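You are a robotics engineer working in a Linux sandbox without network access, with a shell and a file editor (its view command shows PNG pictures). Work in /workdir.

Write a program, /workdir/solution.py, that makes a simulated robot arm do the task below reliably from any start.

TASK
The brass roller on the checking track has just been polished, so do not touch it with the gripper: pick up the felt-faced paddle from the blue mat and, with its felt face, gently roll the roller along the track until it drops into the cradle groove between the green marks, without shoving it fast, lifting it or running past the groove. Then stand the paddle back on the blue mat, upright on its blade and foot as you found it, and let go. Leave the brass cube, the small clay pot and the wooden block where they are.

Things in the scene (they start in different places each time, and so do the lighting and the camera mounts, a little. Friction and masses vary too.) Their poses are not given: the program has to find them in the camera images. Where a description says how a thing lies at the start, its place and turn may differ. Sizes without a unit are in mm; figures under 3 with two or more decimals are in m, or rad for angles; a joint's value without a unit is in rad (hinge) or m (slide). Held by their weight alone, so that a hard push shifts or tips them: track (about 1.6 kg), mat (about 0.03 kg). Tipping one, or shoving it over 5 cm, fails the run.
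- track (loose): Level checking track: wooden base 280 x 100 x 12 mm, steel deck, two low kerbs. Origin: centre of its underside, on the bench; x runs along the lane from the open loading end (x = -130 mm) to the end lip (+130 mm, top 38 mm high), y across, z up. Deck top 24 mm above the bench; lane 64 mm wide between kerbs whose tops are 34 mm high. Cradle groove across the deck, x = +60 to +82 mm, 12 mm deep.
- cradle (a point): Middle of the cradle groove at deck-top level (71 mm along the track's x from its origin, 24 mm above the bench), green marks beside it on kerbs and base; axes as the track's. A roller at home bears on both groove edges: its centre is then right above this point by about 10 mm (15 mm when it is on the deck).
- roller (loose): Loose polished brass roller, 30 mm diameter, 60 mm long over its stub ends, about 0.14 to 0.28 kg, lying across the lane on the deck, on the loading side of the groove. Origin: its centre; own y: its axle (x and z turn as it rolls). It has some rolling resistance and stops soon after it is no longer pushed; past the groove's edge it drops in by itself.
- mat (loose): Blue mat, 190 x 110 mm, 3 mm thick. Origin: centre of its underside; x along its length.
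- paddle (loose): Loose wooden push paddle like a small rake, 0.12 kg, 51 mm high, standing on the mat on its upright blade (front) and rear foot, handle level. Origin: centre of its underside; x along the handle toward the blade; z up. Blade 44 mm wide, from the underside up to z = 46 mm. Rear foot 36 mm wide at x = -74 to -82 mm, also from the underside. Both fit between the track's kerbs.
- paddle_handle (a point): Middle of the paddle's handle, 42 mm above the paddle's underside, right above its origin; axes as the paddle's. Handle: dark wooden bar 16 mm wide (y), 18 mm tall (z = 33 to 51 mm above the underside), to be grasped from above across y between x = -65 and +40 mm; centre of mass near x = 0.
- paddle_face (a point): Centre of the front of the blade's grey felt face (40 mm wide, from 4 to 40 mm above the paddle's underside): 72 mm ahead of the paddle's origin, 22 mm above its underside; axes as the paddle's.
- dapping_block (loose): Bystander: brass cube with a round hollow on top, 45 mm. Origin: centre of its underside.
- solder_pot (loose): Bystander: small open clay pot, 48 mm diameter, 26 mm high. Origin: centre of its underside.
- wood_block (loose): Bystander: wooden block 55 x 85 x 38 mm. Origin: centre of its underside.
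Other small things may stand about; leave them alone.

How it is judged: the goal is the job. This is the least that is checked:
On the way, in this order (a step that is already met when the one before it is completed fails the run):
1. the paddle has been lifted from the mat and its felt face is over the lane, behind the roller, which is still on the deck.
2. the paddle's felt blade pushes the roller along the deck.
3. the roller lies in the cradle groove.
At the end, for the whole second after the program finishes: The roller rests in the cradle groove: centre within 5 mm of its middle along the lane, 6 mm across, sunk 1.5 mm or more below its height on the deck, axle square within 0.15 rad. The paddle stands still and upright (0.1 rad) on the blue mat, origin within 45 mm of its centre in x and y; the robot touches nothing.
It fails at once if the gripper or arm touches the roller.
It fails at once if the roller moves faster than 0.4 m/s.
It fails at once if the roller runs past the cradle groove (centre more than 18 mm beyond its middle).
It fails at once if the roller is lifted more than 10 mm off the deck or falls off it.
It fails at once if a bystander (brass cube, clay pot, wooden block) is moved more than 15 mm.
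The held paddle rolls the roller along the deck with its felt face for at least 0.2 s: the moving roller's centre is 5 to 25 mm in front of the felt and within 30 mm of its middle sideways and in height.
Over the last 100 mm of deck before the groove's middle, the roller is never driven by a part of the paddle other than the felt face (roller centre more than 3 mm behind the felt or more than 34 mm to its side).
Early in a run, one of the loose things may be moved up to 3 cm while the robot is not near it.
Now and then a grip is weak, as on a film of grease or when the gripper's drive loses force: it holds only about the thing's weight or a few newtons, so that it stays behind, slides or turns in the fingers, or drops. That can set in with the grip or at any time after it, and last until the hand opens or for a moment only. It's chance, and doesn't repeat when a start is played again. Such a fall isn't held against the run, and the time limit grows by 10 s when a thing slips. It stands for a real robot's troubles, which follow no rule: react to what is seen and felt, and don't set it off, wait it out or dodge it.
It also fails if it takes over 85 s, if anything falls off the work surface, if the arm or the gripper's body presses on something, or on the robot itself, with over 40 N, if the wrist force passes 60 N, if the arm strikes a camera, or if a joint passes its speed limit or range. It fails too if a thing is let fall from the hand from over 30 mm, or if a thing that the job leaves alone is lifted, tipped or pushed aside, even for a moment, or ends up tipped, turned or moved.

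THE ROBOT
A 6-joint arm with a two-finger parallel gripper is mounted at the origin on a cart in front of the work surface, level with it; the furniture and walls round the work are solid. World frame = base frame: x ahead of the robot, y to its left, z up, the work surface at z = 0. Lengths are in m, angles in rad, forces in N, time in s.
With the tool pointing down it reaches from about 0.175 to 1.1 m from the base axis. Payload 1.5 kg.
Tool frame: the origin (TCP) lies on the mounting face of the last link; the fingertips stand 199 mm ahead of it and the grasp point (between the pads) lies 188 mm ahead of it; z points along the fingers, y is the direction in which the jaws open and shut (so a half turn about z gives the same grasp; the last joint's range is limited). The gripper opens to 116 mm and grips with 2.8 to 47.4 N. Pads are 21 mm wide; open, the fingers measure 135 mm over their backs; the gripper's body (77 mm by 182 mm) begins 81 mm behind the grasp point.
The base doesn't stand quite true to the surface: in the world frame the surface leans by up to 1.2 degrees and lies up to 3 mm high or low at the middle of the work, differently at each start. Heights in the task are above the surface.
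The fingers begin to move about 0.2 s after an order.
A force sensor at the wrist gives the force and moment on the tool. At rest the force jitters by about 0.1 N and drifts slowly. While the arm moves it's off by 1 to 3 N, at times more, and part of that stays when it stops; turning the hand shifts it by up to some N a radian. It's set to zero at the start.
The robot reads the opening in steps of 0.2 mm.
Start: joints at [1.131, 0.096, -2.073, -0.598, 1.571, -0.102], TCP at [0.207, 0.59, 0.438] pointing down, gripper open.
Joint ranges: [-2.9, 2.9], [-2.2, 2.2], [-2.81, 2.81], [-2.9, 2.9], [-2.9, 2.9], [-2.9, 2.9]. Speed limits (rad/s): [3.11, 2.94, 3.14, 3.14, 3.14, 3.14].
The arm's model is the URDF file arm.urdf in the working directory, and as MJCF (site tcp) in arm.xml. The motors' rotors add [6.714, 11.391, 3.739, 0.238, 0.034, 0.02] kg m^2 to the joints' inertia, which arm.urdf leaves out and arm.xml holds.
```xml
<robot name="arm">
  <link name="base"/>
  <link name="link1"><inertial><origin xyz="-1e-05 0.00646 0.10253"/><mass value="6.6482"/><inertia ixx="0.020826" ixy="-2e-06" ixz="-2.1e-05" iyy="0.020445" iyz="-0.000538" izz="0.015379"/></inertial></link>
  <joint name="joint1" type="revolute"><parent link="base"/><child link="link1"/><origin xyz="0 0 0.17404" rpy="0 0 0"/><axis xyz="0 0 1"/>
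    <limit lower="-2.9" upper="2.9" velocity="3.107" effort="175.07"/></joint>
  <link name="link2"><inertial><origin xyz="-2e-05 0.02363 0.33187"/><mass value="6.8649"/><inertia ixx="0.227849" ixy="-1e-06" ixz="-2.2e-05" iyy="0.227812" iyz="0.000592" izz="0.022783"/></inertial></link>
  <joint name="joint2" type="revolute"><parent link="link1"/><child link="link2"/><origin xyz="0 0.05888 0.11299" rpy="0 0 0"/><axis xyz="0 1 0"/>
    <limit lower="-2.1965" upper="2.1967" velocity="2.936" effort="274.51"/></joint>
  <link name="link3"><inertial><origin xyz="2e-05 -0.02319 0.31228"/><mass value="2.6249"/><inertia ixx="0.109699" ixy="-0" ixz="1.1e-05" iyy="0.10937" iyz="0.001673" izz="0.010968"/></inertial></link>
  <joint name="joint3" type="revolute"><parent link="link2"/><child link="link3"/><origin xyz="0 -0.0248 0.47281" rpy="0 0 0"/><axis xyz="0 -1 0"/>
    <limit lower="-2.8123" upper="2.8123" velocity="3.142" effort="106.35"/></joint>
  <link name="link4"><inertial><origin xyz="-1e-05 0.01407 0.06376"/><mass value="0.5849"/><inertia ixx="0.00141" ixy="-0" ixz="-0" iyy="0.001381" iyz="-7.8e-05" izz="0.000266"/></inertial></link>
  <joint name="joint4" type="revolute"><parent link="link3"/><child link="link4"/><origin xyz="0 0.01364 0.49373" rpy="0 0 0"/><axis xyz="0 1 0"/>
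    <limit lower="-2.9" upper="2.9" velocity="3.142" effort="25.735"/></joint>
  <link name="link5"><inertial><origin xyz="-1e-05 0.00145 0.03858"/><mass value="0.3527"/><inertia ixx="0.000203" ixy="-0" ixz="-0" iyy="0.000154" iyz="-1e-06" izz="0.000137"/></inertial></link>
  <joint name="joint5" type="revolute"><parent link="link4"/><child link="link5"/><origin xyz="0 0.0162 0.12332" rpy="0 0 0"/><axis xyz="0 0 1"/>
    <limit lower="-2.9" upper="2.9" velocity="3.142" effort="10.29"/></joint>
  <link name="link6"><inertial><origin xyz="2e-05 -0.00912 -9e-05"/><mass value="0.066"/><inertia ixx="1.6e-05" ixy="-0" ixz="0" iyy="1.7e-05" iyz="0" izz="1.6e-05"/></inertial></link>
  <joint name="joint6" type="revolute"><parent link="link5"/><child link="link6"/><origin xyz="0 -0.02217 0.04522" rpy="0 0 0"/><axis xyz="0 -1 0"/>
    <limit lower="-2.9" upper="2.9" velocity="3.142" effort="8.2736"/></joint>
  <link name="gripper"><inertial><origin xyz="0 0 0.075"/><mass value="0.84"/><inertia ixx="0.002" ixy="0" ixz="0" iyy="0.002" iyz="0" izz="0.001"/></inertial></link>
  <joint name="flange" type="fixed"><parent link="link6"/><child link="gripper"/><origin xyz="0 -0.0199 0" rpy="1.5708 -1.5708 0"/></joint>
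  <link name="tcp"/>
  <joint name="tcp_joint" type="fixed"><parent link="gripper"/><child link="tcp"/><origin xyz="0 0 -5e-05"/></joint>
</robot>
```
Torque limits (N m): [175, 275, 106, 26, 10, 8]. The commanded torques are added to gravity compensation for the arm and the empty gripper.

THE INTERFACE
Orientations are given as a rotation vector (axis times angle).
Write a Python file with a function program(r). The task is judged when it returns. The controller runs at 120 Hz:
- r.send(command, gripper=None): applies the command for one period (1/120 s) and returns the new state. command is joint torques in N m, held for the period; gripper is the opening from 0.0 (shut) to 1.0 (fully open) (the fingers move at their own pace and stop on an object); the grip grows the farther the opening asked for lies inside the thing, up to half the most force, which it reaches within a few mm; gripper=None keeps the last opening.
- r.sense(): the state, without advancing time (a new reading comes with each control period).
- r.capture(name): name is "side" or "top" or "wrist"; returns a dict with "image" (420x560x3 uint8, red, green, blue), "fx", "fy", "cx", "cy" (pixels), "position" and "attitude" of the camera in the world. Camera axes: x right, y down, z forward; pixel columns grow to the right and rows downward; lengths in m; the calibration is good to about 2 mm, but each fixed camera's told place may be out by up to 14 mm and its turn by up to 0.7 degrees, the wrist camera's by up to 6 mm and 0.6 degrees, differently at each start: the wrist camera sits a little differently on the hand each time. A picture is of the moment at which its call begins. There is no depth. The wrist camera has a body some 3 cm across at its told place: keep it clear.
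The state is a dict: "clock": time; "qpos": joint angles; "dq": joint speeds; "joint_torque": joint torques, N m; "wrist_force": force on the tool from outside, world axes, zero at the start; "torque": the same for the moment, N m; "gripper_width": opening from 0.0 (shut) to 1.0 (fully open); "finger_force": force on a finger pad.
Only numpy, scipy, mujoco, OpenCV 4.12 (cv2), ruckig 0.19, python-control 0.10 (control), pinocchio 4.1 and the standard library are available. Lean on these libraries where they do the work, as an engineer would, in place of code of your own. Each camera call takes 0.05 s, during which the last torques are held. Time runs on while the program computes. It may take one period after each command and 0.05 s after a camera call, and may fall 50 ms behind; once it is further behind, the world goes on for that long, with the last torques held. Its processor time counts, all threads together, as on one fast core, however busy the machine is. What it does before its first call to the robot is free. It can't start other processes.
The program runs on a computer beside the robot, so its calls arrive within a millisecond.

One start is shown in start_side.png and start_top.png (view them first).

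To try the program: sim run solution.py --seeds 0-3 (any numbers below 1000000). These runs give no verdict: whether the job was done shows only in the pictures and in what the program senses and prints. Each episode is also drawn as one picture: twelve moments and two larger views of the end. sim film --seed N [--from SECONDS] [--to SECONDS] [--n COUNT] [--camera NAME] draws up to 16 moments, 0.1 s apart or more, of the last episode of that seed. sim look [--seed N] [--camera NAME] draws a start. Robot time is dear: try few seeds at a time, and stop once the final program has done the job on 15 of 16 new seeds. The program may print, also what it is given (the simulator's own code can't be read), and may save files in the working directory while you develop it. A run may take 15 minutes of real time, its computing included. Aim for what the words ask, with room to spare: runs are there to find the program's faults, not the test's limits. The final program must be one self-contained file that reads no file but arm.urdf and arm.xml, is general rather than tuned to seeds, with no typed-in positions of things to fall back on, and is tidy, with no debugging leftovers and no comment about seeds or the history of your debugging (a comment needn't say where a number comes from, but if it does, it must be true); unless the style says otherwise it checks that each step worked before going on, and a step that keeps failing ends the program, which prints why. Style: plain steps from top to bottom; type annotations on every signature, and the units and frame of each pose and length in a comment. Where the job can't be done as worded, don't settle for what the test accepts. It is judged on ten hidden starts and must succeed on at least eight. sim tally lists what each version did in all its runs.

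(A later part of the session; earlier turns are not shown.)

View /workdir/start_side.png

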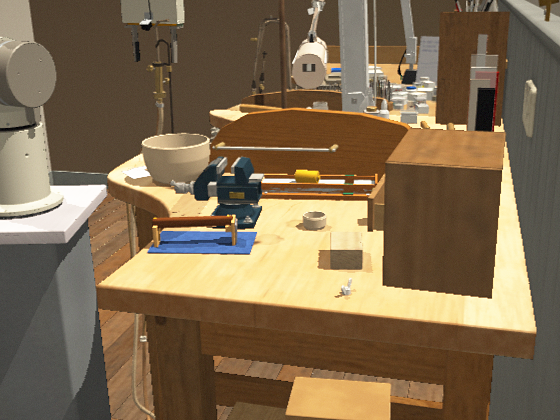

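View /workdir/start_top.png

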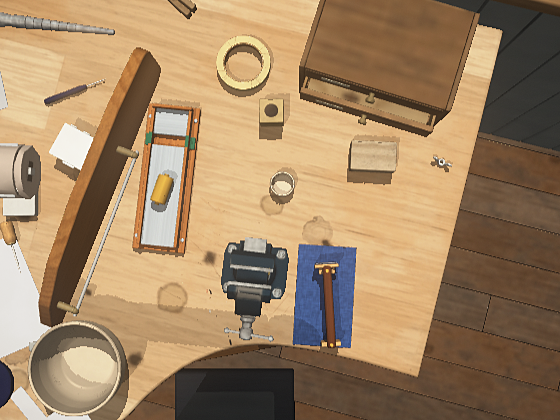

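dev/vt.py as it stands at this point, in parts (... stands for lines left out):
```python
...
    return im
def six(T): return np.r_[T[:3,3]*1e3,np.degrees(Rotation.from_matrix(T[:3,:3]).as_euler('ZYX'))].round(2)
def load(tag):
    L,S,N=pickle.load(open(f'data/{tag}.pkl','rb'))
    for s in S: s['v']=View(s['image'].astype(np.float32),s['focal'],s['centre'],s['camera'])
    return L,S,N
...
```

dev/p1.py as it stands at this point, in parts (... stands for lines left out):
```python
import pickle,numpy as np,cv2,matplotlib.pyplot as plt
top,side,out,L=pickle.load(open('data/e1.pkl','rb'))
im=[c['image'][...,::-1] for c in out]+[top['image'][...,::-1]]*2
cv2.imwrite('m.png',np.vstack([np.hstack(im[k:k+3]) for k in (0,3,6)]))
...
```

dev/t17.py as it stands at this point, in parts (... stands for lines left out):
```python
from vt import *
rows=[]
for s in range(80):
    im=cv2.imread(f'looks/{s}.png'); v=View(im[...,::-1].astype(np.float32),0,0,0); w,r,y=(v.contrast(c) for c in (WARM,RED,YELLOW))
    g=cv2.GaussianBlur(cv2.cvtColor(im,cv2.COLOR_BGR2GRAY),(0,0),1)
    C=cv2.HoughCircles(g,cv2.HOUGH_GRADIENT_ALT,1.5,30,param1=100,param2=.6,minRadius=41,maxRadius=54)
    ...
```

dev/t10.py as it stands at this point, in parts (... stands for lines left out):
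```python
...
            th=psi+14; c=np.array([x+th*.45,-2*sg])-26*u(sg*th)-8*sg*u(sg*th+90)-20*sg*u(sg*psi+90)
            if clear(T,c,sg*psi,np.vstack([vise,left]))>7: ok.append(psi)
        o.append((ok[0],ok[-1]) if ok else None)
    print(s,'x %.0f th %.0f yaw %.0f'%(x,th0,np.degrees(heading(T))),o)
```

```bash
cd /workdir; cat > solution.py <<'E'
"""Roll the brass roller into the cradle groove with the felt-faced paddle.

Lengths are in m, angles in rad, forces in N and times in s.  A pose is a 4x4 matrix.
Frames: "world" is the robot's base frame; "track", "mat" and "paddle" are those of the task.
"hand" has its origin at the grasp point, x to the wrist camera's side and z up the fingers, so
it is level when the tool points down.  "blade" is the paddle frame shifted along x to the plane
of the felt.  "roller" has its origin at the roller's centre and x along its axle.
"""
from dataclasses import dataclass, field, replace
from typing import Any, Callable, NamedTuple

import cv2
import mujoco
import numpy as np
import ruckig
from scipy.optimize import least_squares
from scipy.spatial.transform import Rotation

cv2.setNumThreads(1)
Array = np.ndarray
DEGREE = np.pi / 180

DECK = 0.024            # m, height of the deck, track frame
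KERB = 0.034            # m, height of the kerbs, track frame
LANE = 0.032            # m, half width of the lane
GROOVE = 0.071          # m, middle of the groove along x, track frame
GROOVE_HALF = 0.011     # m, half width of the groove
MAT_TOP = 0.003         # m, height of the mat's top, mat frame
RADIUS = 0.015          # m, radius of the roller
BARREL = 0.026          # m, half length of the roller without its stubs
STUB = 0.030            # m, half length of the roller over its stubs
STUB_RADIUS = 0.0043    # m
FACE = 0.072            # m, plane of the felt along x, paddle frame
FELT_HALF = 0.020       # m, half width of the felt
BLADE_HALF = 0.022      # m, half width of the blade
GRASP = 0.045           # m, height of the grasp point, paddle frame
CARRY = 0.150           # m above the bench: the paddle's underside when carried
BOARD_HEIGHT, RAIL_HEIGHT, VISE_HEIGHT, BOWL_HEIGHT = 0.182, 0.085, 0.125, 0.098    # m above the bench


class Failure(Exception):
    """A step did not work; the text says why."""


class Slip(Failure):
    """The paddle is no longer held as it was taken."""


# ---------------------------------------------------------------- poses

def pose(x: float = 0.0, y: float = 0.0, z: float = 0.0,
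         yaw: float = 0.0, pitch: float = 0.0, roll: float = 0.0) -> Array:
    """Pose at (x, y, z) m in its parent frame, turned about z, the new y and the new x (rad)."""
    result = np.eye(4)
    result[:3, :3] = Rotation.from_euler("ZYX", [yaw, pitch, roll]).as_matrix()
    result[:3, 3] = x, y, z
    return result


def coordinates(frame: Array) -> Array:
    """The six numbers (m, rad) from which pose() makes this pose."""
    return np.r_[frame[:3, 3], Rotation.from_matrix(frame[:3, :3]).as_euler("ZYX")]


def offset(step: Any) -> Array:
    """Pose from a shift (m) and a rotation vector (rad), six numbers in its parent frame."""
    result = np.eye(4)
    result[:3, :3] = cv2.Rodrigues(np.array(step[3:], float))[0]
    result[:3, 3] = step[:3]
    return result


def inverse(frame: Array) -> Array:
    """Pose of the parent frame in the given frame."""
    return np.linalg.inv(frame)


def apply(frame: Array, points: Any) -> Array:
    """Points (m) of the given frame, in its parent frame."""
    return np.asarray(points) @ frame[:3, :3].T + frame[:3, 3]


def heading(frame: Array) -> float:
    """Direction (rad) of the frame's x axis about its parent's z axis."""
    return float(np.arctan2(frame[1, 0], frame[0, 0]))


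# ---------------------------------------------------------------- fitting outlines to pictures

# Colour contrasts, as weights of log red, green and blue.  Shadows leave them nearly unchanged.
WARM = np.array([1.0, 0.0, -1.0], np.float32)
RED = np.array([1.0, -1.0, 0.0], np.float32)
YELLOW = np.array([-1.0, 2.0, -1.0], np.float32)
BRASS = np.array([-0.5, 1.5, -1.0], np.float32)


def chroma(colours: Array, weights: Array) -> Array:
    """One colour contrast of some colours."""
    return np.log(colours + 3.0) @ weights


@dataclass
class View:
    """A picture with what is needed to measure in it."""
    image: Array        # red, green, blue as floats
    focal: Array        # pixels
    centre: Array       # pixels
    camera: Array       # pose of the camera, world frame

    def project(self, points: Array, frame: Array) -> Array:
        """Pixels of points (m) of a frame, whose pose is in the world frame."""
        seen = apply(inverse(self.camera) @ frame, points)
        return seen[..., :2] / seen[..., 2:] * self.focal + self.centre

    def locate(self, pixels: Array, frame: Array, height: float) -> Array:
        """Points (m, in the frame) where the pixels' rays meet its plane z = height (m)."""
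        eye = inverse(frame) @ self.camera
        rays = np.c_[(pixels - self.centre) / self.focal, np.ones(len(pixels))] @ eye[:3, :3].T
        return eye[:3, 3] + rays * (height - eye[2, 3]) / rays[:, 2:]

    def sample(self, pixels: Array) -> Array:
        """Colours at an (n, m, 2) grid of pixels; black outside the picture."""
        return cv2.remap(self.image, pixels.astype(np.float32), None, cv2.INTER_LINEAR)

    def plan(self, frame: Array, x: Array, y: Array, height: float) -> Array:
        """Colours over a grid x, y (m) of the plane z = height (m) of a frame."""
        return self.sample(self.project(np.dstack([x, y, np.full_like(x, height)]), frame))

    def contrast(self, weights: Array) -> Array:
        """One colour contrast of the whole picture, less its median, which is the bench's."""
        values = chroma(cv2.GaussianBlur(self.image, (0, 0), 0.6), weights)
        return values - np.median(values[::4, ::4])


# An edge: its two ends (m, the thing's frame) and the contrast that is higher on its left.
Edge = tuple[Any, Any, Array]
Outline = Callable[[View, Array], list[Edge]]


@dataclass
class Matches:
    """Points on a thing's edges, and where those edges were found in a picture."""
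    points: Array       # m, the thing's frame
    normals: Array      # unit vectors across the edges, in the picture
    pixels: Array
    share: float        # of the points looked for, the share found

    def errors(self, view: View, frame: Array) -> Array:
        """Misses (pixels) if the thing has this pose in the world frame."""
        return np.sum((view.project(self.points, frame) - self.pixels) * self.normals, axis=1)


def match_edges(view: View, frame: Array, outline: Outline, reach: float) -> Matches:
    """Seek the outline within reach (pixels) of where this pose (world frame) puts it."""
    starts, ends, weights = (np.array(column) for column in zip(*outline(view, frame)))
    spans = view.project(ends, frame) - view.project(starts, frame)
    lengths = np.linalg.norm(spans, axis=1) + 1e-9
    counts = np.clip(lengths / 3.0, 1, 30).astype(int)
    owner = np.repeat(np.arange(len(starts)), counts)
    along = np.concatenate([(np.arange(count) + 0.5) / count for count in counts])
    points = starts[owner] + along[:, None] * (ends - starts)[owner]
    normals = (spans[:, ::-1] * [1, -1] / lengths[:, None])[owner]
    pixels = view.project(points, frame)

    # The steepest rise in contrast picks the edge.
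    steps = np.arange(-reach - 1.5, reach + 1.6, 0.5)
    colours = view.sample(pixels[:, None] + steps[:, None] * normals[:, None])
    profile = np.einsum("nmc,nc->nm", np.log(colours + 3.0), weights[owner])
    rise = profile[:, 6:] - profile[:, :-6]
    rise[np.minimum(colours[:, 6:], colours[:, :-6]).sum(axis=2) < 20] = 0.0
    best = np.argmax(rise * (1.0 - 0.3 * np.abs(steps[3:-3]) / reach), axis=1)
    pixels = pixels + steps[3:-3][best, None] * normals

    # The blend of the colours on its two sides places it to a fraction of a pixel.
    colours = view.sample(pixels[:, None] + np.arange(-2.25, 2.3, 0.5)[:, None] * normals[:, None])
    change = colours[:, -1] - colours[:, 0]
    blend = np.einsum("nmc,nc->nm", colours - colours[:, :1], change)
    blend /= np.sum(change ** 2, axis=1)[:, None] + 1e-6
    pixels = pixels + 5.0 * (0.5 - np.clip(blend, 0, 1).mean(axis=1))[:, None] * normals

    inside = np.all((pixels > 4) & (pixels < np.array(view.image.shape[1::-1]) - 5), axis=1)
    found = inside & (rise[np.arange(len(best)), best] > 0.12)
    return Matches(points[found], normals[found], pixels[found], found.sum() / max(inside.sum(), 1))


def fit_pose(view: View, guess: Array, outline: Outline, leeway: list[float],
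             reaches: tuple[float, ...]) -> tuple[Array, float]:
    """Pose (world frame) that best fits the picture, and the share of the outline that it fits.

    leeway is the likely error of the guess along (m) and about (rad) the thing's own axes.
    """
    scale = np.diag(leeway)[np.array(leeway) > 0]
    amounts = np.zeros(len(scale))
    for reach in reaches:
        matches = match_edges(view, guess @ offset(amounts @ scale), outline, reach)
        if len(matches.points) < 10:
            return guess, 0.0

        def errors(trial: Array) -> Array:
            return np.r_[matches.errors(view, guess @ offset(trial @ scale)), 0.3 * trial]

        amounts = least_squares(errors, amounts, loss="cauchy", f_scale=reach / 5, max_nfev=8).x
    frame = guess @ offset(amounts @ scale)
    return frame, matches.share * float(np.mean(np.abs(matches.errors(view, frame)) < 1.0))


def silhouette(view: View, frame: Array, corners: Array, weights: Array) -> list[Edge]:
    """Edges round a convex body (corners in m, its own frame) whose contrast is the higher."""
    ring = cv2.convexHull(view.project(corners, frame).astype(np.float32),
                          clockwise=True, returnPoints=False).ravel()
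    return [(corners[a], corners[b], weights) for a, b in zip(ring, np.roll(ring, -1))]


def track_outline(view: View, frame: Array) -> list[Edge]:
    """Borders between the steel deck and the wood round it, as seen from this camera."""
    x, y, _ = (inverse(frame) @ view.camera)[:3, 3]                         # m, track frame
    base, near, far = 0.012, GROOVE - GROOVE_HALF, GROOVE + GROOVE_HALF     # m, track frame
    left, right = (DECK if y < LANE else KERB), (DECK if y > -LANE else KERB)
    edges = []
    for start, end in ((-0.125, -0.035), (-0.035, near - 0.008), (far + 0.008, 0.120)):
        edges.append(((start, LANE, left), (end, LANE, left), WARM))
        edges.append(((end, -LANE, right), (start, -LANE, right), WARM))
    for at, side in ((-0.130, 1), (near, -1), (far, 1), (0.130, -1)):
        height = DECK if side * (x - at) > 0 or at > far else base
        edges.append(((at, -0.025 * side, height), (at, 0.025 * side, height), WARM))
    return edges


def mat_outline(view: View, frame: Array) -> list[Edge]:
    """Border of the blue mat."""
    corners = np.array([(x, y, z) for x in (-0.095, 0.095) for y in (-0.055, 0.055)
                        for z in (0.0, MAT_TOP)])                           # m, mat frame
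    return silhouette(view, frame, corners, -WARM)


def roller_outline(view: View, frame: Array) -> list[Edge]:
    """Border of the roller's barrel, but for the part that the stubs may hide."""
    turns = np.linspace(0, 2 * np.pi, 32, endpoint=False)
    rings = ((BARREL - 0.001, RADIUS), (BARREL, RADIUS - 0.001))            # m along the axle, radius
    corners = np.vstack([np.c_[np.full(32, end * x), radius * np.cos(turns), radius * np.sin(turns)]
                         for x, radius in rings for end in (-1, 1)])
    eye = (inverse(frame) @ view.camera)[:3, 3]                             # m, roller frame
    across = np.array([0.0, eye[2], -eye[1]]) / np.hypot(eye[1], eye[2])
    return [edge for edge in silhouette(view, frame, corners, BRASS)
            if (edge[0] @ across) * (edge[1] @ across) > 0.006 ** 2]


def paddle_front_outline(view: View, frame: Array, start: float = 0.012) -> list[Edge]:
    """The handle's sides ahead of x = start (m, paddle frame), its front pin and the blade's top."""
    turns = np.linspace(0, 2 * np.pi, 12, endpoint=False)
    y = 0.0042 * (np.cos(turns) + np.sign(np.cos(turns + 0.1)))             # m, the rounded bar
    z = 0.042 + 0.004 * np.sin(turns) + 0.005 * np.sign(np.sin(turns + 0.1))
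    bar = np.vstack([np.c_[np.full(12, x), y, z] for x in (start, 0.062)])
    pin = np.c_[0.058 + 0.0033 * np.cos(turns), 0.0033 * np.sin(turns), np.full(12, 0.0515)]
    edges = [edge for edge in silhouette(view, frame, bar, RED) if edge[0][0] != edge[1][0]]
    edges += [(pin[index - 1], pin[index], YELLOW) for index in range(12)]
    return edges + [((0.070, -0.019, 0.046), (0.070, 0.019, 0.046), WARM)]


def paddle_outline(view: View, frame: Array) -> list[Edge]:
    """The same with the whole handle, for the paddle when it is not in the hand."""
    return paddle_front_outline(view, frame, -0.075)


# ---------------------------------------------------------------- finding the things

def blobs(mask: Array, least: int) -> list[Array]:
    """Pixels of each connected patch of at least so many pixels, the largest first."""
    count, labels, stats, _ = cv2.connectedComponentsWithStats(mask.astype(np.uint8))
    found = []
    for label in sorted(range(1, count), key=lambda index: -stats[index, 4]):
        left, top, width, height, area = stats[label]
        if area >= least:
            rows, columns = np.nonzero(labels[top:top + height, left:left + width] == label)
            found.append(np.c_[columns + left, rows + top].astype(float))
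    return found


def morph(mask: Array, operation: int, size: int) -> Array:
    """A mask after an opening, closing or dilation by a square of this size (pixels)."""
    return cv2.morphologyEx(mask.astype(np.uint8), operation, np.ones((size, size))) > 0


def bounding_box(points: Array) -> tuple[Array, float, float]:
    """Level pose (x along the long side), length and width (m) of a box round some points."""
    (x, y), (length, width), degrees = cv2.minAreaRect(points[:, :2].astype(np.float32))
    if length < width:
        length, width, degrees = width, length, degrees + 90
    return pose(x, y, yaw=((degrees + 90) % 180 - 90) * DEGREE), length, width


def best_placing(votes: Array, cell: float, boxes: list[tuple[float, float, float]],
                 yaws: Array) -> tuple[float, int, int, float]:
    """Score, row, column and yaw (rad) at which a shape gathers most votes on a plan.

    The shape is made of concentric boxes: length (m), width (m), weight.  cell is in m.
    """
    half = int(np.hypot(*boxes[0][:2]) / cell / 2) + 1
    placings = []
    for yaw in yaws:
        shape = np.zeros((2 * half + 1, 2 * half + 1), np.float32)
        for length, width, weight in boxes:
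            corners = cv2.boxPoints(((half, half), (length / cell, width / cell), yaw / DEGREE))
            cv2.fillConvexPoly(shape, np.rint(corners).astype(int), weight)
        _, score, _, (column, row) = cv2.minMaxLoc(cv2.matchTemplate(votes, shape, cv2.TM_CCORR))
        placings.append((score, row + half, column + half, yaw))
    return max(placings)


def spot_mat(view: View) -> Array:
    """Rough pose of the mat, world frame."""
    blue = morph((view.contrast(WARM) < -0.65) & (view.contrast(YELLOW) < -0.04), cv2.MORPH_OPEN, 3)
    handle = int(0.024 * view.focal[0] / view.camera[2, 3])                 # pixels, to be bridged
    for blob in blobs(blue, 1000) + blobs(morph(blue, cv2.MORPH_CLOSE, handle), 1000):
        box, length, width = bounding_box(view.locate(blob, np.eye(4), MAT_TOP))
        if abs(length - 0.190) < 0.02 and abs(width - 0.110) < 0.02:
            return fit_pose(view, box, mat_outline, [0.005, 0.005, 0, 0, 0, 0.05], (6, 3))[0]
    raise Failure("the blue mat is not in sight")


def spot_track(view: View) -> Array:
    """Rough pose of the track, world frame, found by its two green marks."""
    green = (view.contrast(RED) < -0.35) & (view.contrast(YELLOW) > 0.3) & (view.image[..., 1] > 35)
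    marks = [view.locate(blob, np.eye(4), DECK).mean(axis=0)
             for blob in blobs(morph(green, cv2.MORPH_CLOSE, 3), 12)[:8]]   # m, world frame
    fits = [(np.eye(4), 0.0)]
    for left in marks:
        for right in marks:
            if 0.065 < np.linalg.norm(left - right) < 0.100:
                x, y, _ = (left + right) / 2
                yaw = np.arctan2(right[0] - left[0], left[1] - right[1])
                fits.append(fit_pose(view, pose(x, y, yaw=yaw) @ pose(-GROOVE), track_outline,
                                     [0.005, 0.005, 0, 0, 0, 0.1], (10, 5, 3)))
    track, share = max(fits, key=lambda fit: fit[1])
    if share < 0.4:
        raise Failure("the track is not in sight")
    return track


def spot_paddle(view: View, support: Array) -> Array:
    """Pose (world frame) of the paddle standing near the origin of a support's plane z = 0."""
    cell = 0.002                                                            # m
    x, y = np.meshgrid(np.arange(-70, 71) * cell, np.arange(-70, 71) * cell)    # m, support frame
    red = chroma(view.plan(support, x, y, 0.047), RED)
    _, row, column, yaw = best_placing(red - np.median(red), cell,
                                       [(0.148, 0.030, -1.0), (0.148, 0.014, 1.0)],
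                                       np.arange(-90, 90, 3) * DEGREE)
    fits = [fit_pose(view, support @ pose(x[row, column], y[row, column], 0, yaw + turn) @ pose(along),
                     paddle_outline, [0.005, 0.003, 0, 0, 0, 0.03], (6, 3, 2))
            for turn in (0.0, np.pi) for along in (0.002, 0.0075, 0.013)]
    paddle, share = max(fits, key=lambda fit: fit[1])
    if share < 0.55:
        raise Failure("the paddle is not in sight, or not upright")
    return paddle


class Roller(NamedTuple):
    """Where the roller lies, in the track frame."""
    x: float            # m
    y: float            # m
    yaw: float          # rad, of the axle: 0 along the lane, +-pi/2 square across it

    @property
    def skew(self) -> float:
        """How far (rad) the axle is from square across the lane."""
        return np.pi / 2 - abs(self.yaw)

    def frame(self) -> Array:
        """Its pose in the track frame, sunk as far as the groove lets it."""
        overhang = max(0.0, GROOVE_HALF - abs(self.x - GROOVE)) if self.skew < 0.3 else 0.0     # m
        return pose(self.x, self.y, DECK + np.sqrt(RADIUS ** 2 - overhang ** 2), self.yaw)


def spot_roller(view: View, track: Array) -> Roller:
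    """The roller in the lane of a track whose pose is in the world frame."""
    cell = 0.0015                                                           # m
    x, y = np.meshgrid(np.arange(-100, 91) * cell, np.arange(-33, 34) * cell)   # m, track frame
    colours = view.plan(track, x, y, DECK + RADIUS)
    warm, yellow = (chroma(cv2.blur(colours, (3, 3)), weights) for weights in (WARM, YELLOW))
    seen = colours.sum(axis=2) > 40
    lane = seen & (np.abs(y) < LANE)
    if lane.sum() < 500:
        raise Failure("the lane is not in sight")
    steel, wood = np.quantile(warm[lane], 0.15), np.quantile(warm[seen], 0.85)
    deck = lane & (warm <= steel + 0.25 * (wood - steel))
    brass = seen & (warm > steel + 0.65 * (wood - steel)) & (yellow > np.median(yellow[deck]) + 0.13)
    score, row, column, yaw = best_placing(
        brass.astype(np.float32) - deck, cell,
        [(2 * BARREL, 2 * RADIUS, 1.0), (2 * STUB, 2 * STUB_RADIUS, 1.0)], np.arange(-90, 90, 10) * DEGREE)
    roller = Roller(x[row, column], y[row, column], yaw)
    for reaches in ((8, 4), (4, 2)):
        frame, share = fit_pose(view, track @ roller.frame(), roller_outline,
                                [0.003, 0.003, 0, 0, 0, 0.1], reaches)
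        frame = inverse(track) @ frame
        roller = Roller(frame[0, 3], frame[1, 3], (heading(frame) + np.pi / 2) % np.pi - np.pi / 2)
    if score < 120 or share < 0.3:
        raise Failure("the roller is not in sight")
    return roller


def calibrate(track_view: View, mat_views: list[View]) -> tuple[Array, Array, Array]:
    """Fit the wrist camera's mount and the lie of the bench to pictures of the track and the mat.

    Returns the camera's true pose in its told frame, and the track's and mat's in the world frame.
    """
    track, mat = spot_track(track_view), spot_mat(mat_views[-1])
    sightings = [(track_view, track, track_outline)] + [(view, mat, mat_outline) for view in mat_views]
    matches = []
    for view, frame, outline in sightings:
        seen, share = fit_pose(view, frame, outline, [0.01, 0.01, 0.005, 0.01, 0.02, 0.03], (20, 8, 3))
        if share < 0.4:
            raise Failure("the track or the mat does not fit its picture")
        matches.append(match_edges(view, seen, outline, 3))
    middle = pose(*(track[:3, 3] + mat[:3, 3]) / 2)                         # world frame
    leeway = np.array([0.005] * 3 + [0.01] * 3      # the mount (m, rad)
                      + [0.005, 0.02, 0.02]         # height (m) and lean (rad) of the bench
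                      + [0.01, 0.01, 0.03] * 2      # track and mat on the bench (m, m, rad)
                      + [1.0, 0.3])                 # pixels by which shading shifts the deck's edges

    def unpack(trial: Array) -> tuple[Array, Array, Array]:
        steps = trial * leeway
        bench = middle @ offset([0, 0, *steps[6:9], 0]) @ inverse(middle)
        return (offset(steps[:6]), bench @ track @ offset([*steps[9:11], 0, 0, 0, steps[11]]),
                bench @ mat @ offset([*steps[12:14], 0, 0, 0, steps[14]]))

    def misses(trial: Array) -> list[Array]:
        mount, *frames = unpack(trial)
        errors = [found.errors(replace(view, camera=view.camera @ mount), frames[min(index, 1)])
                  for index, ((view, _, _), found) in enumerate(zip(sightings, matches))]
        errors[0] -= np.where(np.abs(matches[0].points[:, 1]) > 0.03, *(trial * leeway)[15:])
        return errors

    best = np.zeros(len(leeway))
    for loss in ("soft_l1", "cauchy"):
        best = least_squares(lambda trial: np.concatenate(misses(trial) + [0.3 * trial]), best,
                             loss=loss, f_scale=0.5, max_nfev=12).x
    if max(np.quantile(np.abs(miss), 0.7) for miss in misses(best)) > 0.8 or np.abs(best[:6]).max() > 3:
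        raise Failure("the pictures of the mat disagree")
    return unpack(best)


class Furniture:
    """Heights of the backboard, the vise and the bowl round the track, from the top picture."""
    CELL = 0.002        # m
    HALF = 250          # cells from the track's origin to the edge of the map
    MARGIN = 0.006      # m, kept sideways and in height

    def __init__(self, top: View, track: Array) -> None:
        """track: the track's pose (world frame) at the origin of the map."""
        self.heights = np.zeros((2 * self.HALF, 2 * self.HALF), np.float32)     # m above the bench
        warm, red = top.contrast(WARM), top.contrast(RED)

        # The bowl is the roundest thing of its size.
        radius = 0.083 * top.focal[0] / (top.camera[2, 3] - BOWL_HEIGHT)        # pixels
        grey = cv2.GaussianBlur(top.image.mean(axis=2).astype(np.uint8), (0, 0), 1.0)
        circles = cv2.HoughCircles(grey, cv2.HOUGH_GRADIENT_ALT, 1.5, 30, param1=100, param2=0.6,
                                   minRadius=int(0.88 * radius), maxRadius=int(1.15 * radius))
        turns = np.linspace(0, 2 * np.pi, 48)
        ring = np.c_[np.cos(turns), np.sin(turns)]
        bowl = np.zeros(grey.shape, np.uint8)
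        if circles is not None:
            def rim_contrast(circle: Array) -> float:
                rings = circle[:2] + (circle[2] + np.arange(-4, 5))[:, None, None] * ring
                return float(np.quantile(np.ptp(top.sample(rings).mean(axis=2), axis=0), 0.35))

            circle = max(circles[0], key=rim_contrast)
            self.add(top.locate(circle[:2] + (circle[2] + 1) * ring, track, BOWL_HEIGHT), BOWL_HEIGHT)
            cv2.circle(bowl, circle[:2].astype(int), int(1.3 * circle[2]), 1, -1)

        # The backboard is the long red-brown patch; a rail stands off its face.
        for blob in blobs(morph((warm > 0.15) & (red > 0.05) & (bowl == 0), cv2.MORPH_OPEN, 5), 1500):
            points = top.locate(blob, track, 0.0)                               # m, track frame
            points = points[np.abs(points[:, 1]) > 0.06]
            if len(points) > 1500 and np.ptp(points[:, 0]) > 0.35 and np.ptp(points[:, 1]) < 0.35:
                self.add(points, BOARD_HEIGHT)
                self.add(points - [0.0, 0.028 * np.sign(points[0, 1]), 0.0], RAIL_HEIGHT)

        # The vise is the grey-green patch; the rim of its base plate is too low to matter.
        for blob in blobs(warm < -0.3, 1500):
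            pixels = tuple(blob.astype(int).T[::-1])
            if np.median(red[pixels]) < -0.25 and np.median(top.contrast(YELLOW)[pixels] - 0.1 * warm[pixels]) > -0.03:
                points = top.locate(blob, track, 0.01)                          # m, track frame
                middle = points.mean(axis=0)
                along, across = np.linalg.svd(points - middle, full_matrices=False)[2][:2] @ (points - middle).T
                for point in points[(np.abs(across) < 0.040) | (np.abs(along) > 0.075)]:
                    self.heights[self.cells(point)] = VISE_HEIGHT
        size = 2 * round(self.MARGIN / self.CELL) + 1
        self.heights = cv2.dilate(self.heights, cv2.getStructuringElement(cv2.MORPH_ELLIPSE, (size, size)))

    def cells(self, points: Array) -> tuple[Array, Array]:
        """Rows and columns of points (m, track frame)."""
        index = np.clip(np.rint(points / self.CELL).astype(int) + self.HALF, 0, 2 * self.HALF - 1)
        return index[..., 1], index[..., 0]

    def add(self, points: Array, height: float) -> None:
        """Enter the convex hull of some points (m, track frame) with this height (m)."""
        layer = np.zeros_like(self.heights)
        cv2.fillConvexPoly(layer, cv2.convexHull(np.stack(self.cells(points)[::-1], axis=1)), height)
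        self.heights = np.maximum(self.heights, layer)

    def clears(self, points: Array) -> bool:
        """Whether all the points (m, track frame) are clear of the furniture."""
        return bool(np.all(points[:, 2] > self.heights[self.cells(points)] + self.MARGIN))


# ---------------------------------------------------------------- the arm

PERIOD = 1 / 120                                            # s
HAND = pose(z=0.188, roll=np.pi)                            # pose of the hand, tool frame
DRY_FRICTION = np.array([9.0, 13.5, 7.0, 1.6, 0.6, 0.45])   # N m
WET_FRICTION = np.array([7.5, 10.0, 6.0, 0.5, 0.3, 0.3])    # N m s/rad
BANDWIDTH = 42.0                                            # rad/s
JAWS = 0.116                                                # m, the gripper's full opening


class Arm:
    """Moves the hand along straight lines by computed torque, and takes pictures."""

    def __init__(self, r: Any) -> None:
        self.model = mujoco.MjModel.from_xml_path("arm.xml")
        self.model.opt.gravity[:] = 0.0                 # the robot compensates for gravity itself
        self.data = mujoco.MjData(self.model)
        self.r = r
        self.state = r.sense()
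        self.joints = np.array(self.state["qpos"])      # rad, as commanded
        self.speeds = np.zeros(6)                       # rad/s, as commanded
        self.integral = np.zeros(6)                     # rad
        self.force = np.zeros(3)                        # N, smoothed, world frame
        self.opening = JAWS                             # m, as commanded
        self.mount = np.eye(4)                          # true pose of the wrist camera, its told frame
        self.planner = ruckig.Ruckig(6, PERIOD)
        self.path = ruckig.InputParameter(6)            # coordinates of the tip, world frame
        self.path.synchronization = ruckig.Synchronization.Phase
        self.steer(np.eye(4))

    def steer(self, tip: Array) -> None:
        """From now on, move() places this frame (pose in the hand frame)."""
        self.tip = tip
        self.path.current_position = coordinates(self.hand(self.joints) @ tip)

    def where(self) -> Array:
        """Commanded pose of the tip, world frame."""
        return pose(*self.path.current_position)

    def hand(self, joints: Array | None = None) -> Array:
        """Pose of the hand in the world frame, now or at the given joint angles (rad)."""
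        self.data.qpos[:] = self.state["qpos"] if joints is None else joints
        mujoco.mj_kinematics(self.model, self.data)
        tool = np.eye(4)
        tool[:3, :3], tool[:3, 3] = self.data.site_xmat[0].reshape(3, 3), self.data.site_xpos[0]
        return tool @ HAND

    def step(self) -> None:
        """Follow the path's current point for one control period."""
        goal, joints, jacobian = self.where() @ inverse(self.tip), self.joints.copy(), np.zeros((6, 6))
        for _ in range(2):
            hand = self.hand(joints)
            mujoco.mj_comPos(self.model, self.data)
            mujoco.mj_jac(self.model, self.data, jacobian[:3], jacobian[3:], hand[:3, 3].copy(),
                          self.model.site_bodyid[0])
            turn = Rotation.from_matrix(goal[:3, :3] @ hand[:3, :3].T).as_rotvec()
            joints += np.linalg.solve(jacobian, np.r_[goal[:3, 3] - hand[:3, 3], turn])
        speeds = (joints - self.joints) / PERIOD
        error = self.joints - self.state["qpos"]
        lag = (speeds + self.speeds) / 2 - self.state["dq"]
        self.integral += 8.0 * error * PERIOD
        self.data.qvel[:] = speeds
        self.data.qacc[:] = ((speeds - self.speeds) / PERIOD + 1.6 * BANDWIDTH * lag
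                             + BANDWIDTH ** 2 * (error + self.integral))
        mujoco.mj_inverse(self.model, self.data)
        friction = DRY_FRICTION * np.tanh(speeds / 0.003) + WET_FRICTION * speeds
        self.joints, self.speeds = joints, speeds
        self.state = self.r.send(self.data.qfrc_inverse + friction, self.opening / JAWS)
        self.force += 0.3 * (self.state["wrist_force"] - self.force)

    def wait(self, seconds: float) -> None:
        """Hold still."""
        for _ in range(round(seconds / PERIOD)):
            self.step()

    def feel(self, goal: Array, speed: float, limit: float) -> bool:
        """Move the tip to a pose (world frame) at up to speed (m/s).

        Stops short and returns True when the force on the hand changes by limit (N).
        """
        path, point, before = self.path, ruckig.OutputParameter(6), self.force.copy()
        path.control_interface = ruckig.ControlInterface.Position
        path.target_position = coordinates(goal)
        path.max_velocity = [speed] * 3 + [min(1.5, 0.25 + 6 * speed)] * 3
        path.max_acceleration = [min(1.5, 0.2 + 4 * speed)] * 3 + [4.0] * 3
        path.max_jerk = [12.0] * 3 + [40.0] * 3
        touched, result = False, ruckig.Result.Working
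        while result == ruckig.Result.Working:
            result = self.planner.update(path, point)
            point.pass_to_input(path)
            self.step()
            if not touched and np.linalg.norm(self.force - before) > limit:
                touched, result = True, ruckig.Result.Working
                path.control_interface = ruckig.ControlInterface.Velocity
                path.max_acceleration = [1.5] * 3 + [4.0] * 3
        return touched

    def move(self, goal: Array, speed: float) -> None:
        """Move the tip to a pose (world frame) at up to speed (m/s), expecting nothing in the way."""
        if self.feel(goal, speed, min(6.0 + 30.0 * speed, 14.0)):
            raise Failure("the hand or the paddle met something on its way")

    def rise(self, height: float, speed: float) -> None:
        """Move the tip straight up to at least this height (m, world frame)."""
        self.feel(pose(z=max(0.0, height - self.where()[2, 3])) @ self.where(), speed, 25.0)

    def look(self, name: str = "wrist") -> View:
        """Let the arm settle and take a picture."""
        self.wait(0.05)
        shot = self.r.capture(name)
        camera = offset(np.r_[shot["position"], shot["attitude"]])
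        return View(shot["image"].astype(np.float32), np.array([shot["fx"], shot["fy"]]),
                    np.array([shot["cx"], shot["cy"]]), camera @ self.mount if name == "wrist" else camera)

    def gap(self) -> float:
        """Opening (m) between the pads."""
        return self.state["gripper_width"] * JAWS

    def set_jaws(self, opening: float) -> None:
        """Open or shut the fingers towards this opening (m) and wait until they stop."""
        self.opening = opening
        self.wait(0.3)
        before = np.inf
        while abs(self.gap() - before) > 0.0005:
            before = self.gap()
            self.wait(0.08)


# ---------------------------------------------------------------- what the steps share

@dataclass
class Job:
    """The robot and all that it has found out."""
    arm: Arm
    top: View                   # the bench before the arm came over it
    track: Array                # pose, world frame
    mat: Array                  # pose, world frame
    grip: Array = field(default_factory=lambda: np.eye(4))      # pose of the paddle, hand frame
    seen_grip: Array = field(default_factory=lambda: np.eye(4))     # the same as fitted in the picture
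    furniture: Furniture | None = None
    roller: Roller | None = None

    def blade(self) -> Array:
        """Commanded pose of the blade, track frame."""
        return inverse(self.track) @ self.arm.where()

    def clears(self, blade: Array) -> bool:
        """Whether paddle and gripper clear the furniture with the blade at this pose (track frame)."""
        paddle = blade @ pose(-FACE)
        return self.furniture.clears(np.vstack([apply(paddle, PADDLE_POINTS),
                                                apply(paddle @ inverse(self.grip), BODY_POINTS)]))

    def fit_grip(self, view: View) -> tuple[Array, float]:
        """Pose of the held paddle (hand frame) as this picture shows it, and how well it fits."""
        hand = self.arm.hand()
        paddle, share = fit_pose(view, hand @ self.seen_grip, paddle_front_outline,
                                 [0.005, 0, 0.005, 0, 0.03, 0], (8, 4, 2))
        return inverse(hand) @ paddle, share

    def look(self) -> View:
        """Take a wrist picture and check in it that the paddle is held as it was taken."""
        view = self.arm.look()
        if self.arm.gap() < 0.012:
            raise Slip("the paddle has left the fingers")
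        grip, share = self.fit_grip(view)
        shift = np.linalg.norm(apply(grip, (0.06, 0, 0.046)) - apply(self.seen_grip, (0.06, 0, 0.046)))
        if share < 0.45 or shift > 0.002:
            raise Slip(f"the paddle has shifted in the fingers ({shift * 1000:.0f} mm)")
        if self.arm.state["finger_force"] < 8.0:
            raise Slip("the grip has gone weak")
        return view

    def push(self, blade: Array, speed: float) -> None:
        """Move the blade to a pose (track frame) at up to speed (m/s), then find the roller again."""
        self.arm.move(self.track @ blade, speed)
        self.roller = spot_roller(self.look(), self.track)

    def hop(self, blade: Array) -> None:
        """Take the blade up, over the roller and the furniture, and down to a pose (track frame)."""
        start, end = coordinates(self.blade()), coordinates(blade)
        for height in np.arange(DECK + 0.042, 0.25, 0.02):                  # m, track frame
            start[2], end[2] = max(start[2], height), height
            if all(self.clears(pose(z=-0.005) @ pose(*point)) for point in np.linspace(start, end, 12)):
                break
        self.arm.move(self.track @ pose(*start), 0.2)
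        self.arm.move(self.track @ pose(*end), 0.25)
        self.look()
        self.push(blade, 0.08)


# Points (m) on the underside of the paddle (paddle frame) and of the gripper's body (hand frame).
PADDLE_POINTS = np.array([(x, y, 0.0) for x in (-0.082, -0.074) for y in (-0.018, -0.006, 0.006, 0.018)]
                         + [(0.067, y, 0.0) for y in (-BLADE_HALF, BLADE_HALF)]
                         + [(x, y, 0.033) for x in np.linspace(-0.082, 0.06, 15) for y in (-0.008, 0.008)]
                         + [(x, y, 0.034) for x in (-0.011, 0.011) for y in (-0.018, 0.018)])
BODY_POINTS = np.array([(x, y, 0.081) for x in (-0.038, 0.0, 0.038) for y in np.linspace(-0.091, 0.091, 9)])


# ---------------------------------------------------------------- where to hold the blade

OVER_KERB = 0.013       # m above the deck: the blade's underside when it must pass over a kerb
IN_LANE = 0.005         # m above the deck: the blade's lowest corner when it runs between the kerbs


def against(roller: Roller, yaw: float, pitch: float, roll: float, lift: float, aside: float) -> Array:
    """Pose of the blade (track frame) with the flat of the felt just touching the roller.

    The angles (rad) are the blade's, lift (m) is its height above the deck, and aside (m) is
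    how far its middle is to the left of the roller's centre.
    """
    frame = roller.frame()
    blade = pose(roller.x, roller.y, DECK + lift, yaw) @ pose(y=aside, pitch=pitch, roll=roll)
    normal = blade[:3, 0]
    along = abs(normal @ frame[:3, 0])
    across = np.sqrt(max(0.0, 1.0 - along ** 2))
    reach = max(BARREL * along + RADIUS * across, STUB * along + STUB_RADIUS * across)      # m
    back = (reach - normal @ (frame[:3, 3] - blade[:3, 3])) / np.cos(pitch)                 # m
    return shifted(blade, -back, yaw)


def shifted(frame: Array, distance: float, direction: float) -> Array:
    """A pose moved level by distance (m) in this direction (rad) of its parent frame."""
    return pose(distance * np.cos(direction), distance * np.sin(direction)) @ frame


def beside_stub(roller: Roller, side: int, yaw: float) -> Array:
    """Pose of the level blade (track frame) with the edge of the felt on the roller's rear end.

    A push there turns the roller to the left if side is 1, to the right if it is -1.
    """
    x, y, _ = apply(roller.frame(), (-BARREL, -side * 0.008, 0.0))          # m, track frame
    return pose(x, y, DECK + OVER_KERB, yaw) @ pose(y=-side * FELT_HALF)


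def yaw_room(job: Job, side: int) -> tuple[float, float]:
    """Least and most yaw (rad, towards side) that the furniture leaves the paddle for the turn."""
    free = []
    for yaw in np.arange(-10, 46, 2) * DEGREE:
        turned = max(0.0, yaw - side * job.roller.yaw)                      # rad
        roller = Roller(job.roller.x + 0.025 * turned, side * min(-0.013 + 0.016 * turned, 0.0), side * yaw)
        blade = beside_stub(roller, side, side * yaw)
        if job.clears(blade) and job.clears(shifted(blade, -0.008, side * yaw)):
            free.append(yaw)
        elif free:
            break
    return (free[0], free[-1]) if free else (np.inf, -np.inf)


def rolling_stroke(job: Job, length: float) -> tuple[Array, Array]:
    """Start and end pose of the blade (track frame) for a flat push of this length (m).

    A skewed roller is met at 70 degrees to its axle, which wedges its rear rim against the kerb
    and turns it square.  The paddle dips its nose to lift its foot over the kerbs and the bowl,
    and leans to keep the gripper off the backboard.
    """
    roller, side = job.roller, np.sign(job.roller.yaw)
    wedge = max(0.0, roller.skew - 20 * DEGREE)                             # rad
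    for yaw in -side * np.r_[np.arange(wedge, 0.0, -4 * DEGREE), 0.0]:
        for pitch in np.array((0, 20, 33) if yaw == 0 and roller.skew < 10 * DEGREE else (20, 33)) * DEGREE:
            for roll in np.array((0, 7, 13)) * DEGREE:
                lift = IN_LANE + BLADE_HALF * np.sin(roll)                  # m
                middle = against(roller, yaw, pitch, roll, lift, 0.0)
                room = LANE - 0.004 - BLADE_HALF * np.cos(yaw) - length * abs(np.sin(yaw))    # m
                wanted = -side * room * min(1.0, roller.skew / 0.3) * (roller.skew < 45 * DEGREE or 0)
                start = against(roller, yaw, pitch, roll, lift, (wanted - middle[1, 3]) / np.cos(yaw))
                end = shifted(start, length, yaw)
                if job.clears(shifted(start, -0.006, yaw)) and job.clears(end):
                    return start, end
    raise Failure("there is no room for the paddle behind the roller")


# ---------------------------------------------------------------- the steps

def survey(arm: Arm) -> Job:
    """Find the track and the mat, and calibrate the wrist camera on them."""
    top = arm.look("top")
    track, mat = spot_track(top), spot_mat(top)
    arm.rise(0.42, 0.5)                     # above the tools that stand round the bench
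    x, y, _ = apply(track, (-0.10, -0.02, 0.0))
    arm.move(pose(x, y, 0.42, heading(track) + 0.3), 0.6)
    for tries_left in (2, 1, 0):
        arm.move(track @ pose(-0.01, -0.02, 0.22), 0.5)
        track_view, mat_views = arm.look(), []
        for yaw, pitch, roll, height in ((0.7, -0.2, -0.1, 0.22), (-0.7, 0.25, 0.15, 0.21), (0, 0, 0, 0.17)):
            arm.move(mat @ pose(pitch=pitch, roll=roll) @ pose(yaw=yaw) @ pose(-0.02, -0.02, height), 0.5)
            mat_views.append(arm.look())
        try:
            arm.mount, track, mat = calibrate(track_view, mat_views)
            return Job(arm, top, track, mat, roller=spot_roller(
                replace(track_view, camera=track_view.camera @ arm.mount), track))
        except Failure as why:
            if not tries_left:
                raise
            print(f"Surveying again: {why}.")
            arm.mount = np.eye(4)
            arm.rise(0.22, 0.4)


def find_mat(job: Job, view: View) -> None:
    """Update the mat's place on the bench from a wrist picture."""
    leeway = [0.01, 0.01, 0, 0, 0, 0.03]
    mat, share = fit_pose(view, job.mat, mat_outline, leeway, (10, 4, 2))
    if share < 0.6:
        x, y, _, yaw, _, _ = coordinates(inverse(job.mat) @ spot_mat(view))
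        mat, share = fit_pose(view, job.mat @ pose(x, y, 0, yaw), mat_outline, leeway, (10, 4, 2))
    if share < 0.4:
        raise Failure("the mat does not fit its picture")
    job.mat = mat


def paddle_on_mat(job: Job) -> Array:
    """Look down on the mat with the empty hand; pose of the paddle on it, world frame."""
    arm = job.arm
    arm.steer(np.eye(4))
    arm.rise(0.16, 0.3)
    arm.move(job.mat @ pose(-0.02, -0.02, 0.17), 0.4)
    view = arm.look()
    find_mat(job, view)
    return spot_paddle(view, job.mat @ pose(z=MAT_TOP))


def grasp(job: Job, paddle: Array) -> None:
    """Take the paddle, which has this pose (world frame), by the middle of its handle."""
    arm, leeway = job.arm, [0.003, 0.003, 0, 0, 0, 0.02]
    arm.opening = 0.046
    arm.move(paddle @ pose(z=0.090), 0.3)
    paddle, share = fit_pose(arm.look(), paddle, paddle_outline, leeway, (6, 3, 2))
    if share < 0.45:
        raise Failure("the paddle is not where it was seen")
    arm.move(paddle @ pose(z=GRASP), 0.12)
    arm.set_jaws(0.005)
    if abs(arm.gap() - 0.016) > 0.003:
        raise Failure("the fingers did not close on the handle")
    view = arm.look()
    job.grip = job.seen_grip = inverse(arm.hand()) @ fit_pose(view, paddle, paddle_front_outline, leeway, (5, 2))[0]
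    job.seen_grip = job.fit_grip(view)[0]
    arm.steer(job.grip @ pose(FACE))


def pick_up_paddle(job: Job) -> None:
    """Take the paddle from the mat and check that it comes up firmly held."""
    grasp(job, paddle_on_mat(job))
    for height in (0.015, CARRY):                                           # m above the mat
        job.look()
        job.arm.rise(job.mat[2, 3] + height, 0.25)
    job.look()


def go_to_track(job: Job) -> None:
    """Carry the paddle over the lane; find the track, the roller and the furniture round them."""
    arm, top = job.arm, None
    if job.furniture is None:
        top = arm.look("top")
    arm.rise(job.track[2, 3] + CARRY, 0.25)
    arm.move(job.track @ pose(job.roller.x - 0.045, -0.01, CARRY), 0.35)
    view = job.look()
    leeway = [0.01, 0.01, 0, 0, 0, 0.03]
    track, share = fit_pose(view, job.track, track_outline, leeway, (10, 4, 2))
    job.track = track
    job.roller = spot_roller(view, track)
    if top is not None:
        camera = track @ inverse(spot_track(top)) @ job.top.camera
        job.furniture = Furniture(replace(job.top, camera=camera), track)


def start_turn(job: Job) -> None:
    """Turn a roller that lies along the lane far enough for a flat push to square it."""
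    rooms = {side: yaw_room(job, side) for side in (1, -1)}
    usable = [side for side in rooms if rooms[side][0] < side * job.roller.yaw + 20 * DEGREE]
    if not usable:
        raise Failure("there is no room to turn the roller")
    side = max(usable, key=lambda side: min(rooms[side][1], 28 * DEGREE) + side * 4 * DEGREE)
    least, most = rooms[side]
    print("side", side, np.degrees([*rooms[1], *rooms[-1]]))

    # Its front end will swing towards one kerb, so first draw it by its stub towards the other.
    yaw = side * np.clip(side * job.roller.yaw - 6 * DEGREE, least, most)
    job.hop(shifted(against(job.roller, yaw, 0, 0, OVER_KERB, -side * 0.013), -0.005, yaw))
    for _ in range(5):
        roller = job.roller
        spare = side * roller.y + LANE - RADIUS - BARREL * abs(np.sin(roller.yaw)) - 0.001      # m
        if spare < 0.002:
            break
        blade = against(roller, yaw, 0, 0, OVER_KERB, -side * 0.013)
        job.arm.move(job.track @ blade, 0.03)
        job.push(shifted(shifted(blade, 0.001, roller.yaw), min(spare, 0.008), roller.yaw - side * np.pi / 2), 0.025)

    # Then push on its rear end beside the stub, the paddle following it round.
    job.arm.move(job.track @ shifted(job.blade(), -0.002, yaw), 0.05)
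    for stroke in range(16):
        turned = side * job.roller.yaw                                      # rad
        yaw = side * np.clip(turned + 5 * DEGREE, least, most)
        lag = (25 if job.roller.x < -0.036 else 9) * DEGREE     # keeps the roller before the felt
        left = min(most + lag, 52 * DEGREE) - turned                        # rad
        if left < 1.5 * DEGREE or side * job.roller.y > 0.002 and turned > 30 * DEGREE:
            return
        blade = beside_stub(job.roller, side, yaw)
        if stroke == 0:
            job.arm.move(job.track @ shifted(blade, -0.007, job.roller.yaw), 0.06)
            job.arm.move(job.track @ shifted(blade, -0.001, job.roller.yaw), 0.04)
        job.push(shifted(blade, min(0.003, 0.03 * left), job.roller.yaw - side * 25 * DEGREE), 0.025)


def roll_home(job: Job) -> None:
    """Push the roller in short strokes, squaring it on the way, until it drops into the groove."""
    start = rolling_stroke(job, 0.005)[0]
    job.arm.move(job.track @ shifted(job.blade(), -0.004, heading(job.blade())), 0.05)
    job.hop(shifted(start, -0.006, heading(start)))
    first_skew = job.roller.skew
    for _ in range(30):
        roller = job.roller
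        if roller.x > GROOVE - 0.004 and (roller.skew < 10 * DEGREE or roller.x > GROOVE + 0.006):
            return
        if roller.skew > first_skew + 10 * DEGREE:
            raise Failure("the roller swung back along the lane")
        longest = 0.030 if roller.skew < 12 * DEGREE else 0.010 if roller.skew < 22 * DEGREE else 0.005     # m
        start, end = rolling_stroke(job, np.clip(GROOVE - GROOVE_HALF + 0.002 - roller.x, 0.003, longest))
        if np.abs(coordinates(start) - coordinates(job.blade()))[3:].max() > 0.02:
            job.arm.move(job.track @ shifted(start, -0.0015, heading(start)), 0.06)
        job.push(end, 0.025)
    raise Failure("the roller does not move on")


def inspect_roller(job: Job) -> float:
    """Look at the roller in the groove from above; returns the slope (rad) of its axle."""
    arm = job.arm
    arm.move(job.track @ shifted(job.blade(), -0.005, heading(job.blade())), 0.05)
    arm.rise(job.track[2, 3] + 0.085, 0.2)
    arm.move(job.track @ pose(GROOVE - 0.026, -0.021, 0.095), 0.25)
    view = job.look()
    job.roller = spot_roller(view, job.track)
    frame = fit_pose(view, job.track @ job.roller.frame(), roller_outline,
                     [0.003, 0.003, 0.005, 0, 0.2, 0.1], (4, 2))[0]
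    print("inspect", coordinates(inverse(job.track) @ frame) * [1e3, 1e3, 1e3, 57.3, 57.3, 57.3])
    return abs(coordinates(inverse(job.track) @ frame)[4])


def seat_roller(job: Job) -> None:
    """Nudge the roller along the groove if a stub has come to rest on a kerb."""
    for _ in range(2):
        slope, roller = inspect_roller(job), job.roller
        if max(slope, roller.skew) < 3.5 * DEGREE and abs(roller.y) < 0.003:
            break
        side, pitch = -np.sign(roller.y), 20 * DEGREE
        home = Roller(GROOVE, 0.0, np.pi / 2)
        ends = [against(home, side * yaw * DEGREE, pitch, 0, OVER_KERB, 0.0) for yaw in (90, 100, 80)]
        ends = [end for end in ends if job.clears(end) and job.clears(shifted(end, -0.014, heading(end)))]
        if not ends:
            break
        job.hop(shifted(ends[0], -0.014, heading(ends[0])))
        job.push(ends[0], 0.015)
    else:
        inspect_roller(job)
    roller = job.roller
    if abs(roller.x - GROOVE) > 0.0045 or abs(roller.y) > 0.0055 or roller.skew > 0.14:
        raise Failure("the roller does not lie square in the groove")


def bring_roller_home(job: Job) -> None:
    """Everything that is done with the paddle over the track."""
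    go_to_track(job)
    if job.roller.skew > 58 * DEGREE:
        start_turn(job)
    if job.roller.x < GROOVE - 0.004 or job.roller.skew > 10 * DEGREE:
        roll_home(job)
    seat_roller(job)


def set_down(job: Job) -> None:
    """Lower the paddle from over the mat until the mat bears it, and let go."""
    arm = job.arm
    rest = job.mat @ pose(FACE, 0, MAT_TOP)
    if not arm.feel(pose(z=0.006) @ rest, 0.15, 6.0):
        arm.feel(pose(z=-0.003) @ rest, 0.015, 2.5)
    arm.set_jaws(0.046)


def put_paddle_back(job: Job) -> None:
    """Stand the paddle in the middle of the mat and check that it stands."""
    arm = job.arm
    arm.rise(job.track[2, 3] + CARRY, 0.25)
    arm.move(job.mat @ pose(FACE, 0, CARRY), 0.35)
    job.look()
    set_down(job)
    paddle = inverse(job.mat) @ paddle_on_mat(job)
    if np.abs(paddle[:2, 3]).max() > 0.025:
        raise Failure("the paddle stands off the middle of the mat")


def program(r: Any) -> None:
    """Do the job; a step that keeps failing ends it."""
    try:
        job = survey(Arm(r))
        pick_up_paddle(job)
        bring_roller_home(job)
        put_paddle_back(job)
        print("Done: the roller is in the cradle and the paddle stands on the mat.")
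    except Failure as why:
        print(f"Gave up: {why}.")
E
cat > dev/vt.py <<'E'
import sys; sys.path.insert(0,'.')
import pickle,time
from solution import *
np.set_printoptions(precision=4,suppress=True,linewidth=160)
def mkview(c):
    T=offset(np.r_[c['position'],c['attitude']]); return View(c['image'].astype(np.float32),np.array([c['fx'],c['fy']]),np.array([c['cx'],c['cy']]),T)
def draw(v,items,f=2):
    im=cv2.resize(v.image.astype(np.uint8)[...,::-1],None,fx=f,fy=f,interpolation=cv2.INTER_CUBIC)
    for T,o in items:
        for a,b,_ in o(v,T):
            p=((v.project(np.array([a,b]),T)+.5)*f-.5); cv2.line(im,tuple((p[0]*16).astype(int)),tuple((p[1]*16).astype(int)),(0,255,0),1,cv2.LINE_AA,4)
    return im
def six(T): return np.r_[T[:3,3]*1e3,np.degrees(Rotation.from_matrix(T[:3,:3]).as_euler('ZYX'))].round(2)
def load(tag):
    L,S,N=pickle.load(open(f'data/{tag}.pkl','rb'))
    for s in S: s['v']=View(s['image'].astype(np.float32),s['focal'],s['centre'],s['camera'])
    return L,S,N
def sheet(ims,n,path='m.png'):
    ims=list(ims); ims+=[ims[0]*0]*(-len(ims)%n); cv2.imwrite(path,np.vstack([np.hstack(ims[k:k+n]) for k in range(0,len(ims),n)]))
E
cat > dev/t19.py <<'E'
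from vt import *
top=pickle.load(open('data/e1.pkl','rb'))[0]; ims=[]
for s in range(80):
    c=dict(top); c['image']=cv2.imread(f'looks/{s}.png')[...,::-1]; v=mkview(c)
    try:
        T=spot_track(v);M=spot_mat(v);R=spot_roller(v,T); t=time.time(); F=Furniture(v,T); t=time.time()-t
    except Failure as e: print(s,e); continue
    job=Job(None,v,T,M,grip=pose(z=-.045),furniture=F,roller=R); H=F.heights
    o=[int((abs(H-h)<1e-4).sum()) for h in (BOARD_HEIGHT,VISE_HEIGHT,BOWL_HEIGHT)]
    if R.skew>1: print(s,o,'x %.0f th %.0f'%(R.x*1e3,R.yaw/DEGREE),np.degrees([*yaw_room(job,1),*yaw_room(job,-1)]).round(),'%.2f'%t)
    else:
        q=[]
        for x in (R.x,.03):
            job.roller=R._replace(x=x)
            try: q.append(six(rolling_stroke(job,.03)[0])[4:])
            except Failure as e: q.append(e)
        print(s,o,*q)
    g=np.arange(-250,250)*.002; X,Y=np.meshgrid(g,g); im=v.plan(T,X,Y,.05)*.6; im[...,0]+=H*500; im[...,2]+=(H>0)*60
    ims.append(im.clip(0,255).astype(np.uint8)[100:420,50:380,::-1].transpose(1,0,2)[::-1,::-1])
sheet([cv2.resize(i,None,fx=.6,fy=.6) for i in ims],10)
for tag,ks in (('e2',(1,2,5)),('e3',(1,2,5))):
    L,S,N=load(tag); V=[s['v'] for s in S]; t=time.time(); m,T,M=calibrate(V[1],V[2:5]); t=time.time()-t; V[4].camera=V[4].camera@m
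    t2=time.time();P=spot_paddle(V[4],M@pose(z=.003));print(six(m),six(T),six(M),t,six(inverse(M)@P),time.time()-t2)
E
python dev/t19.py
```

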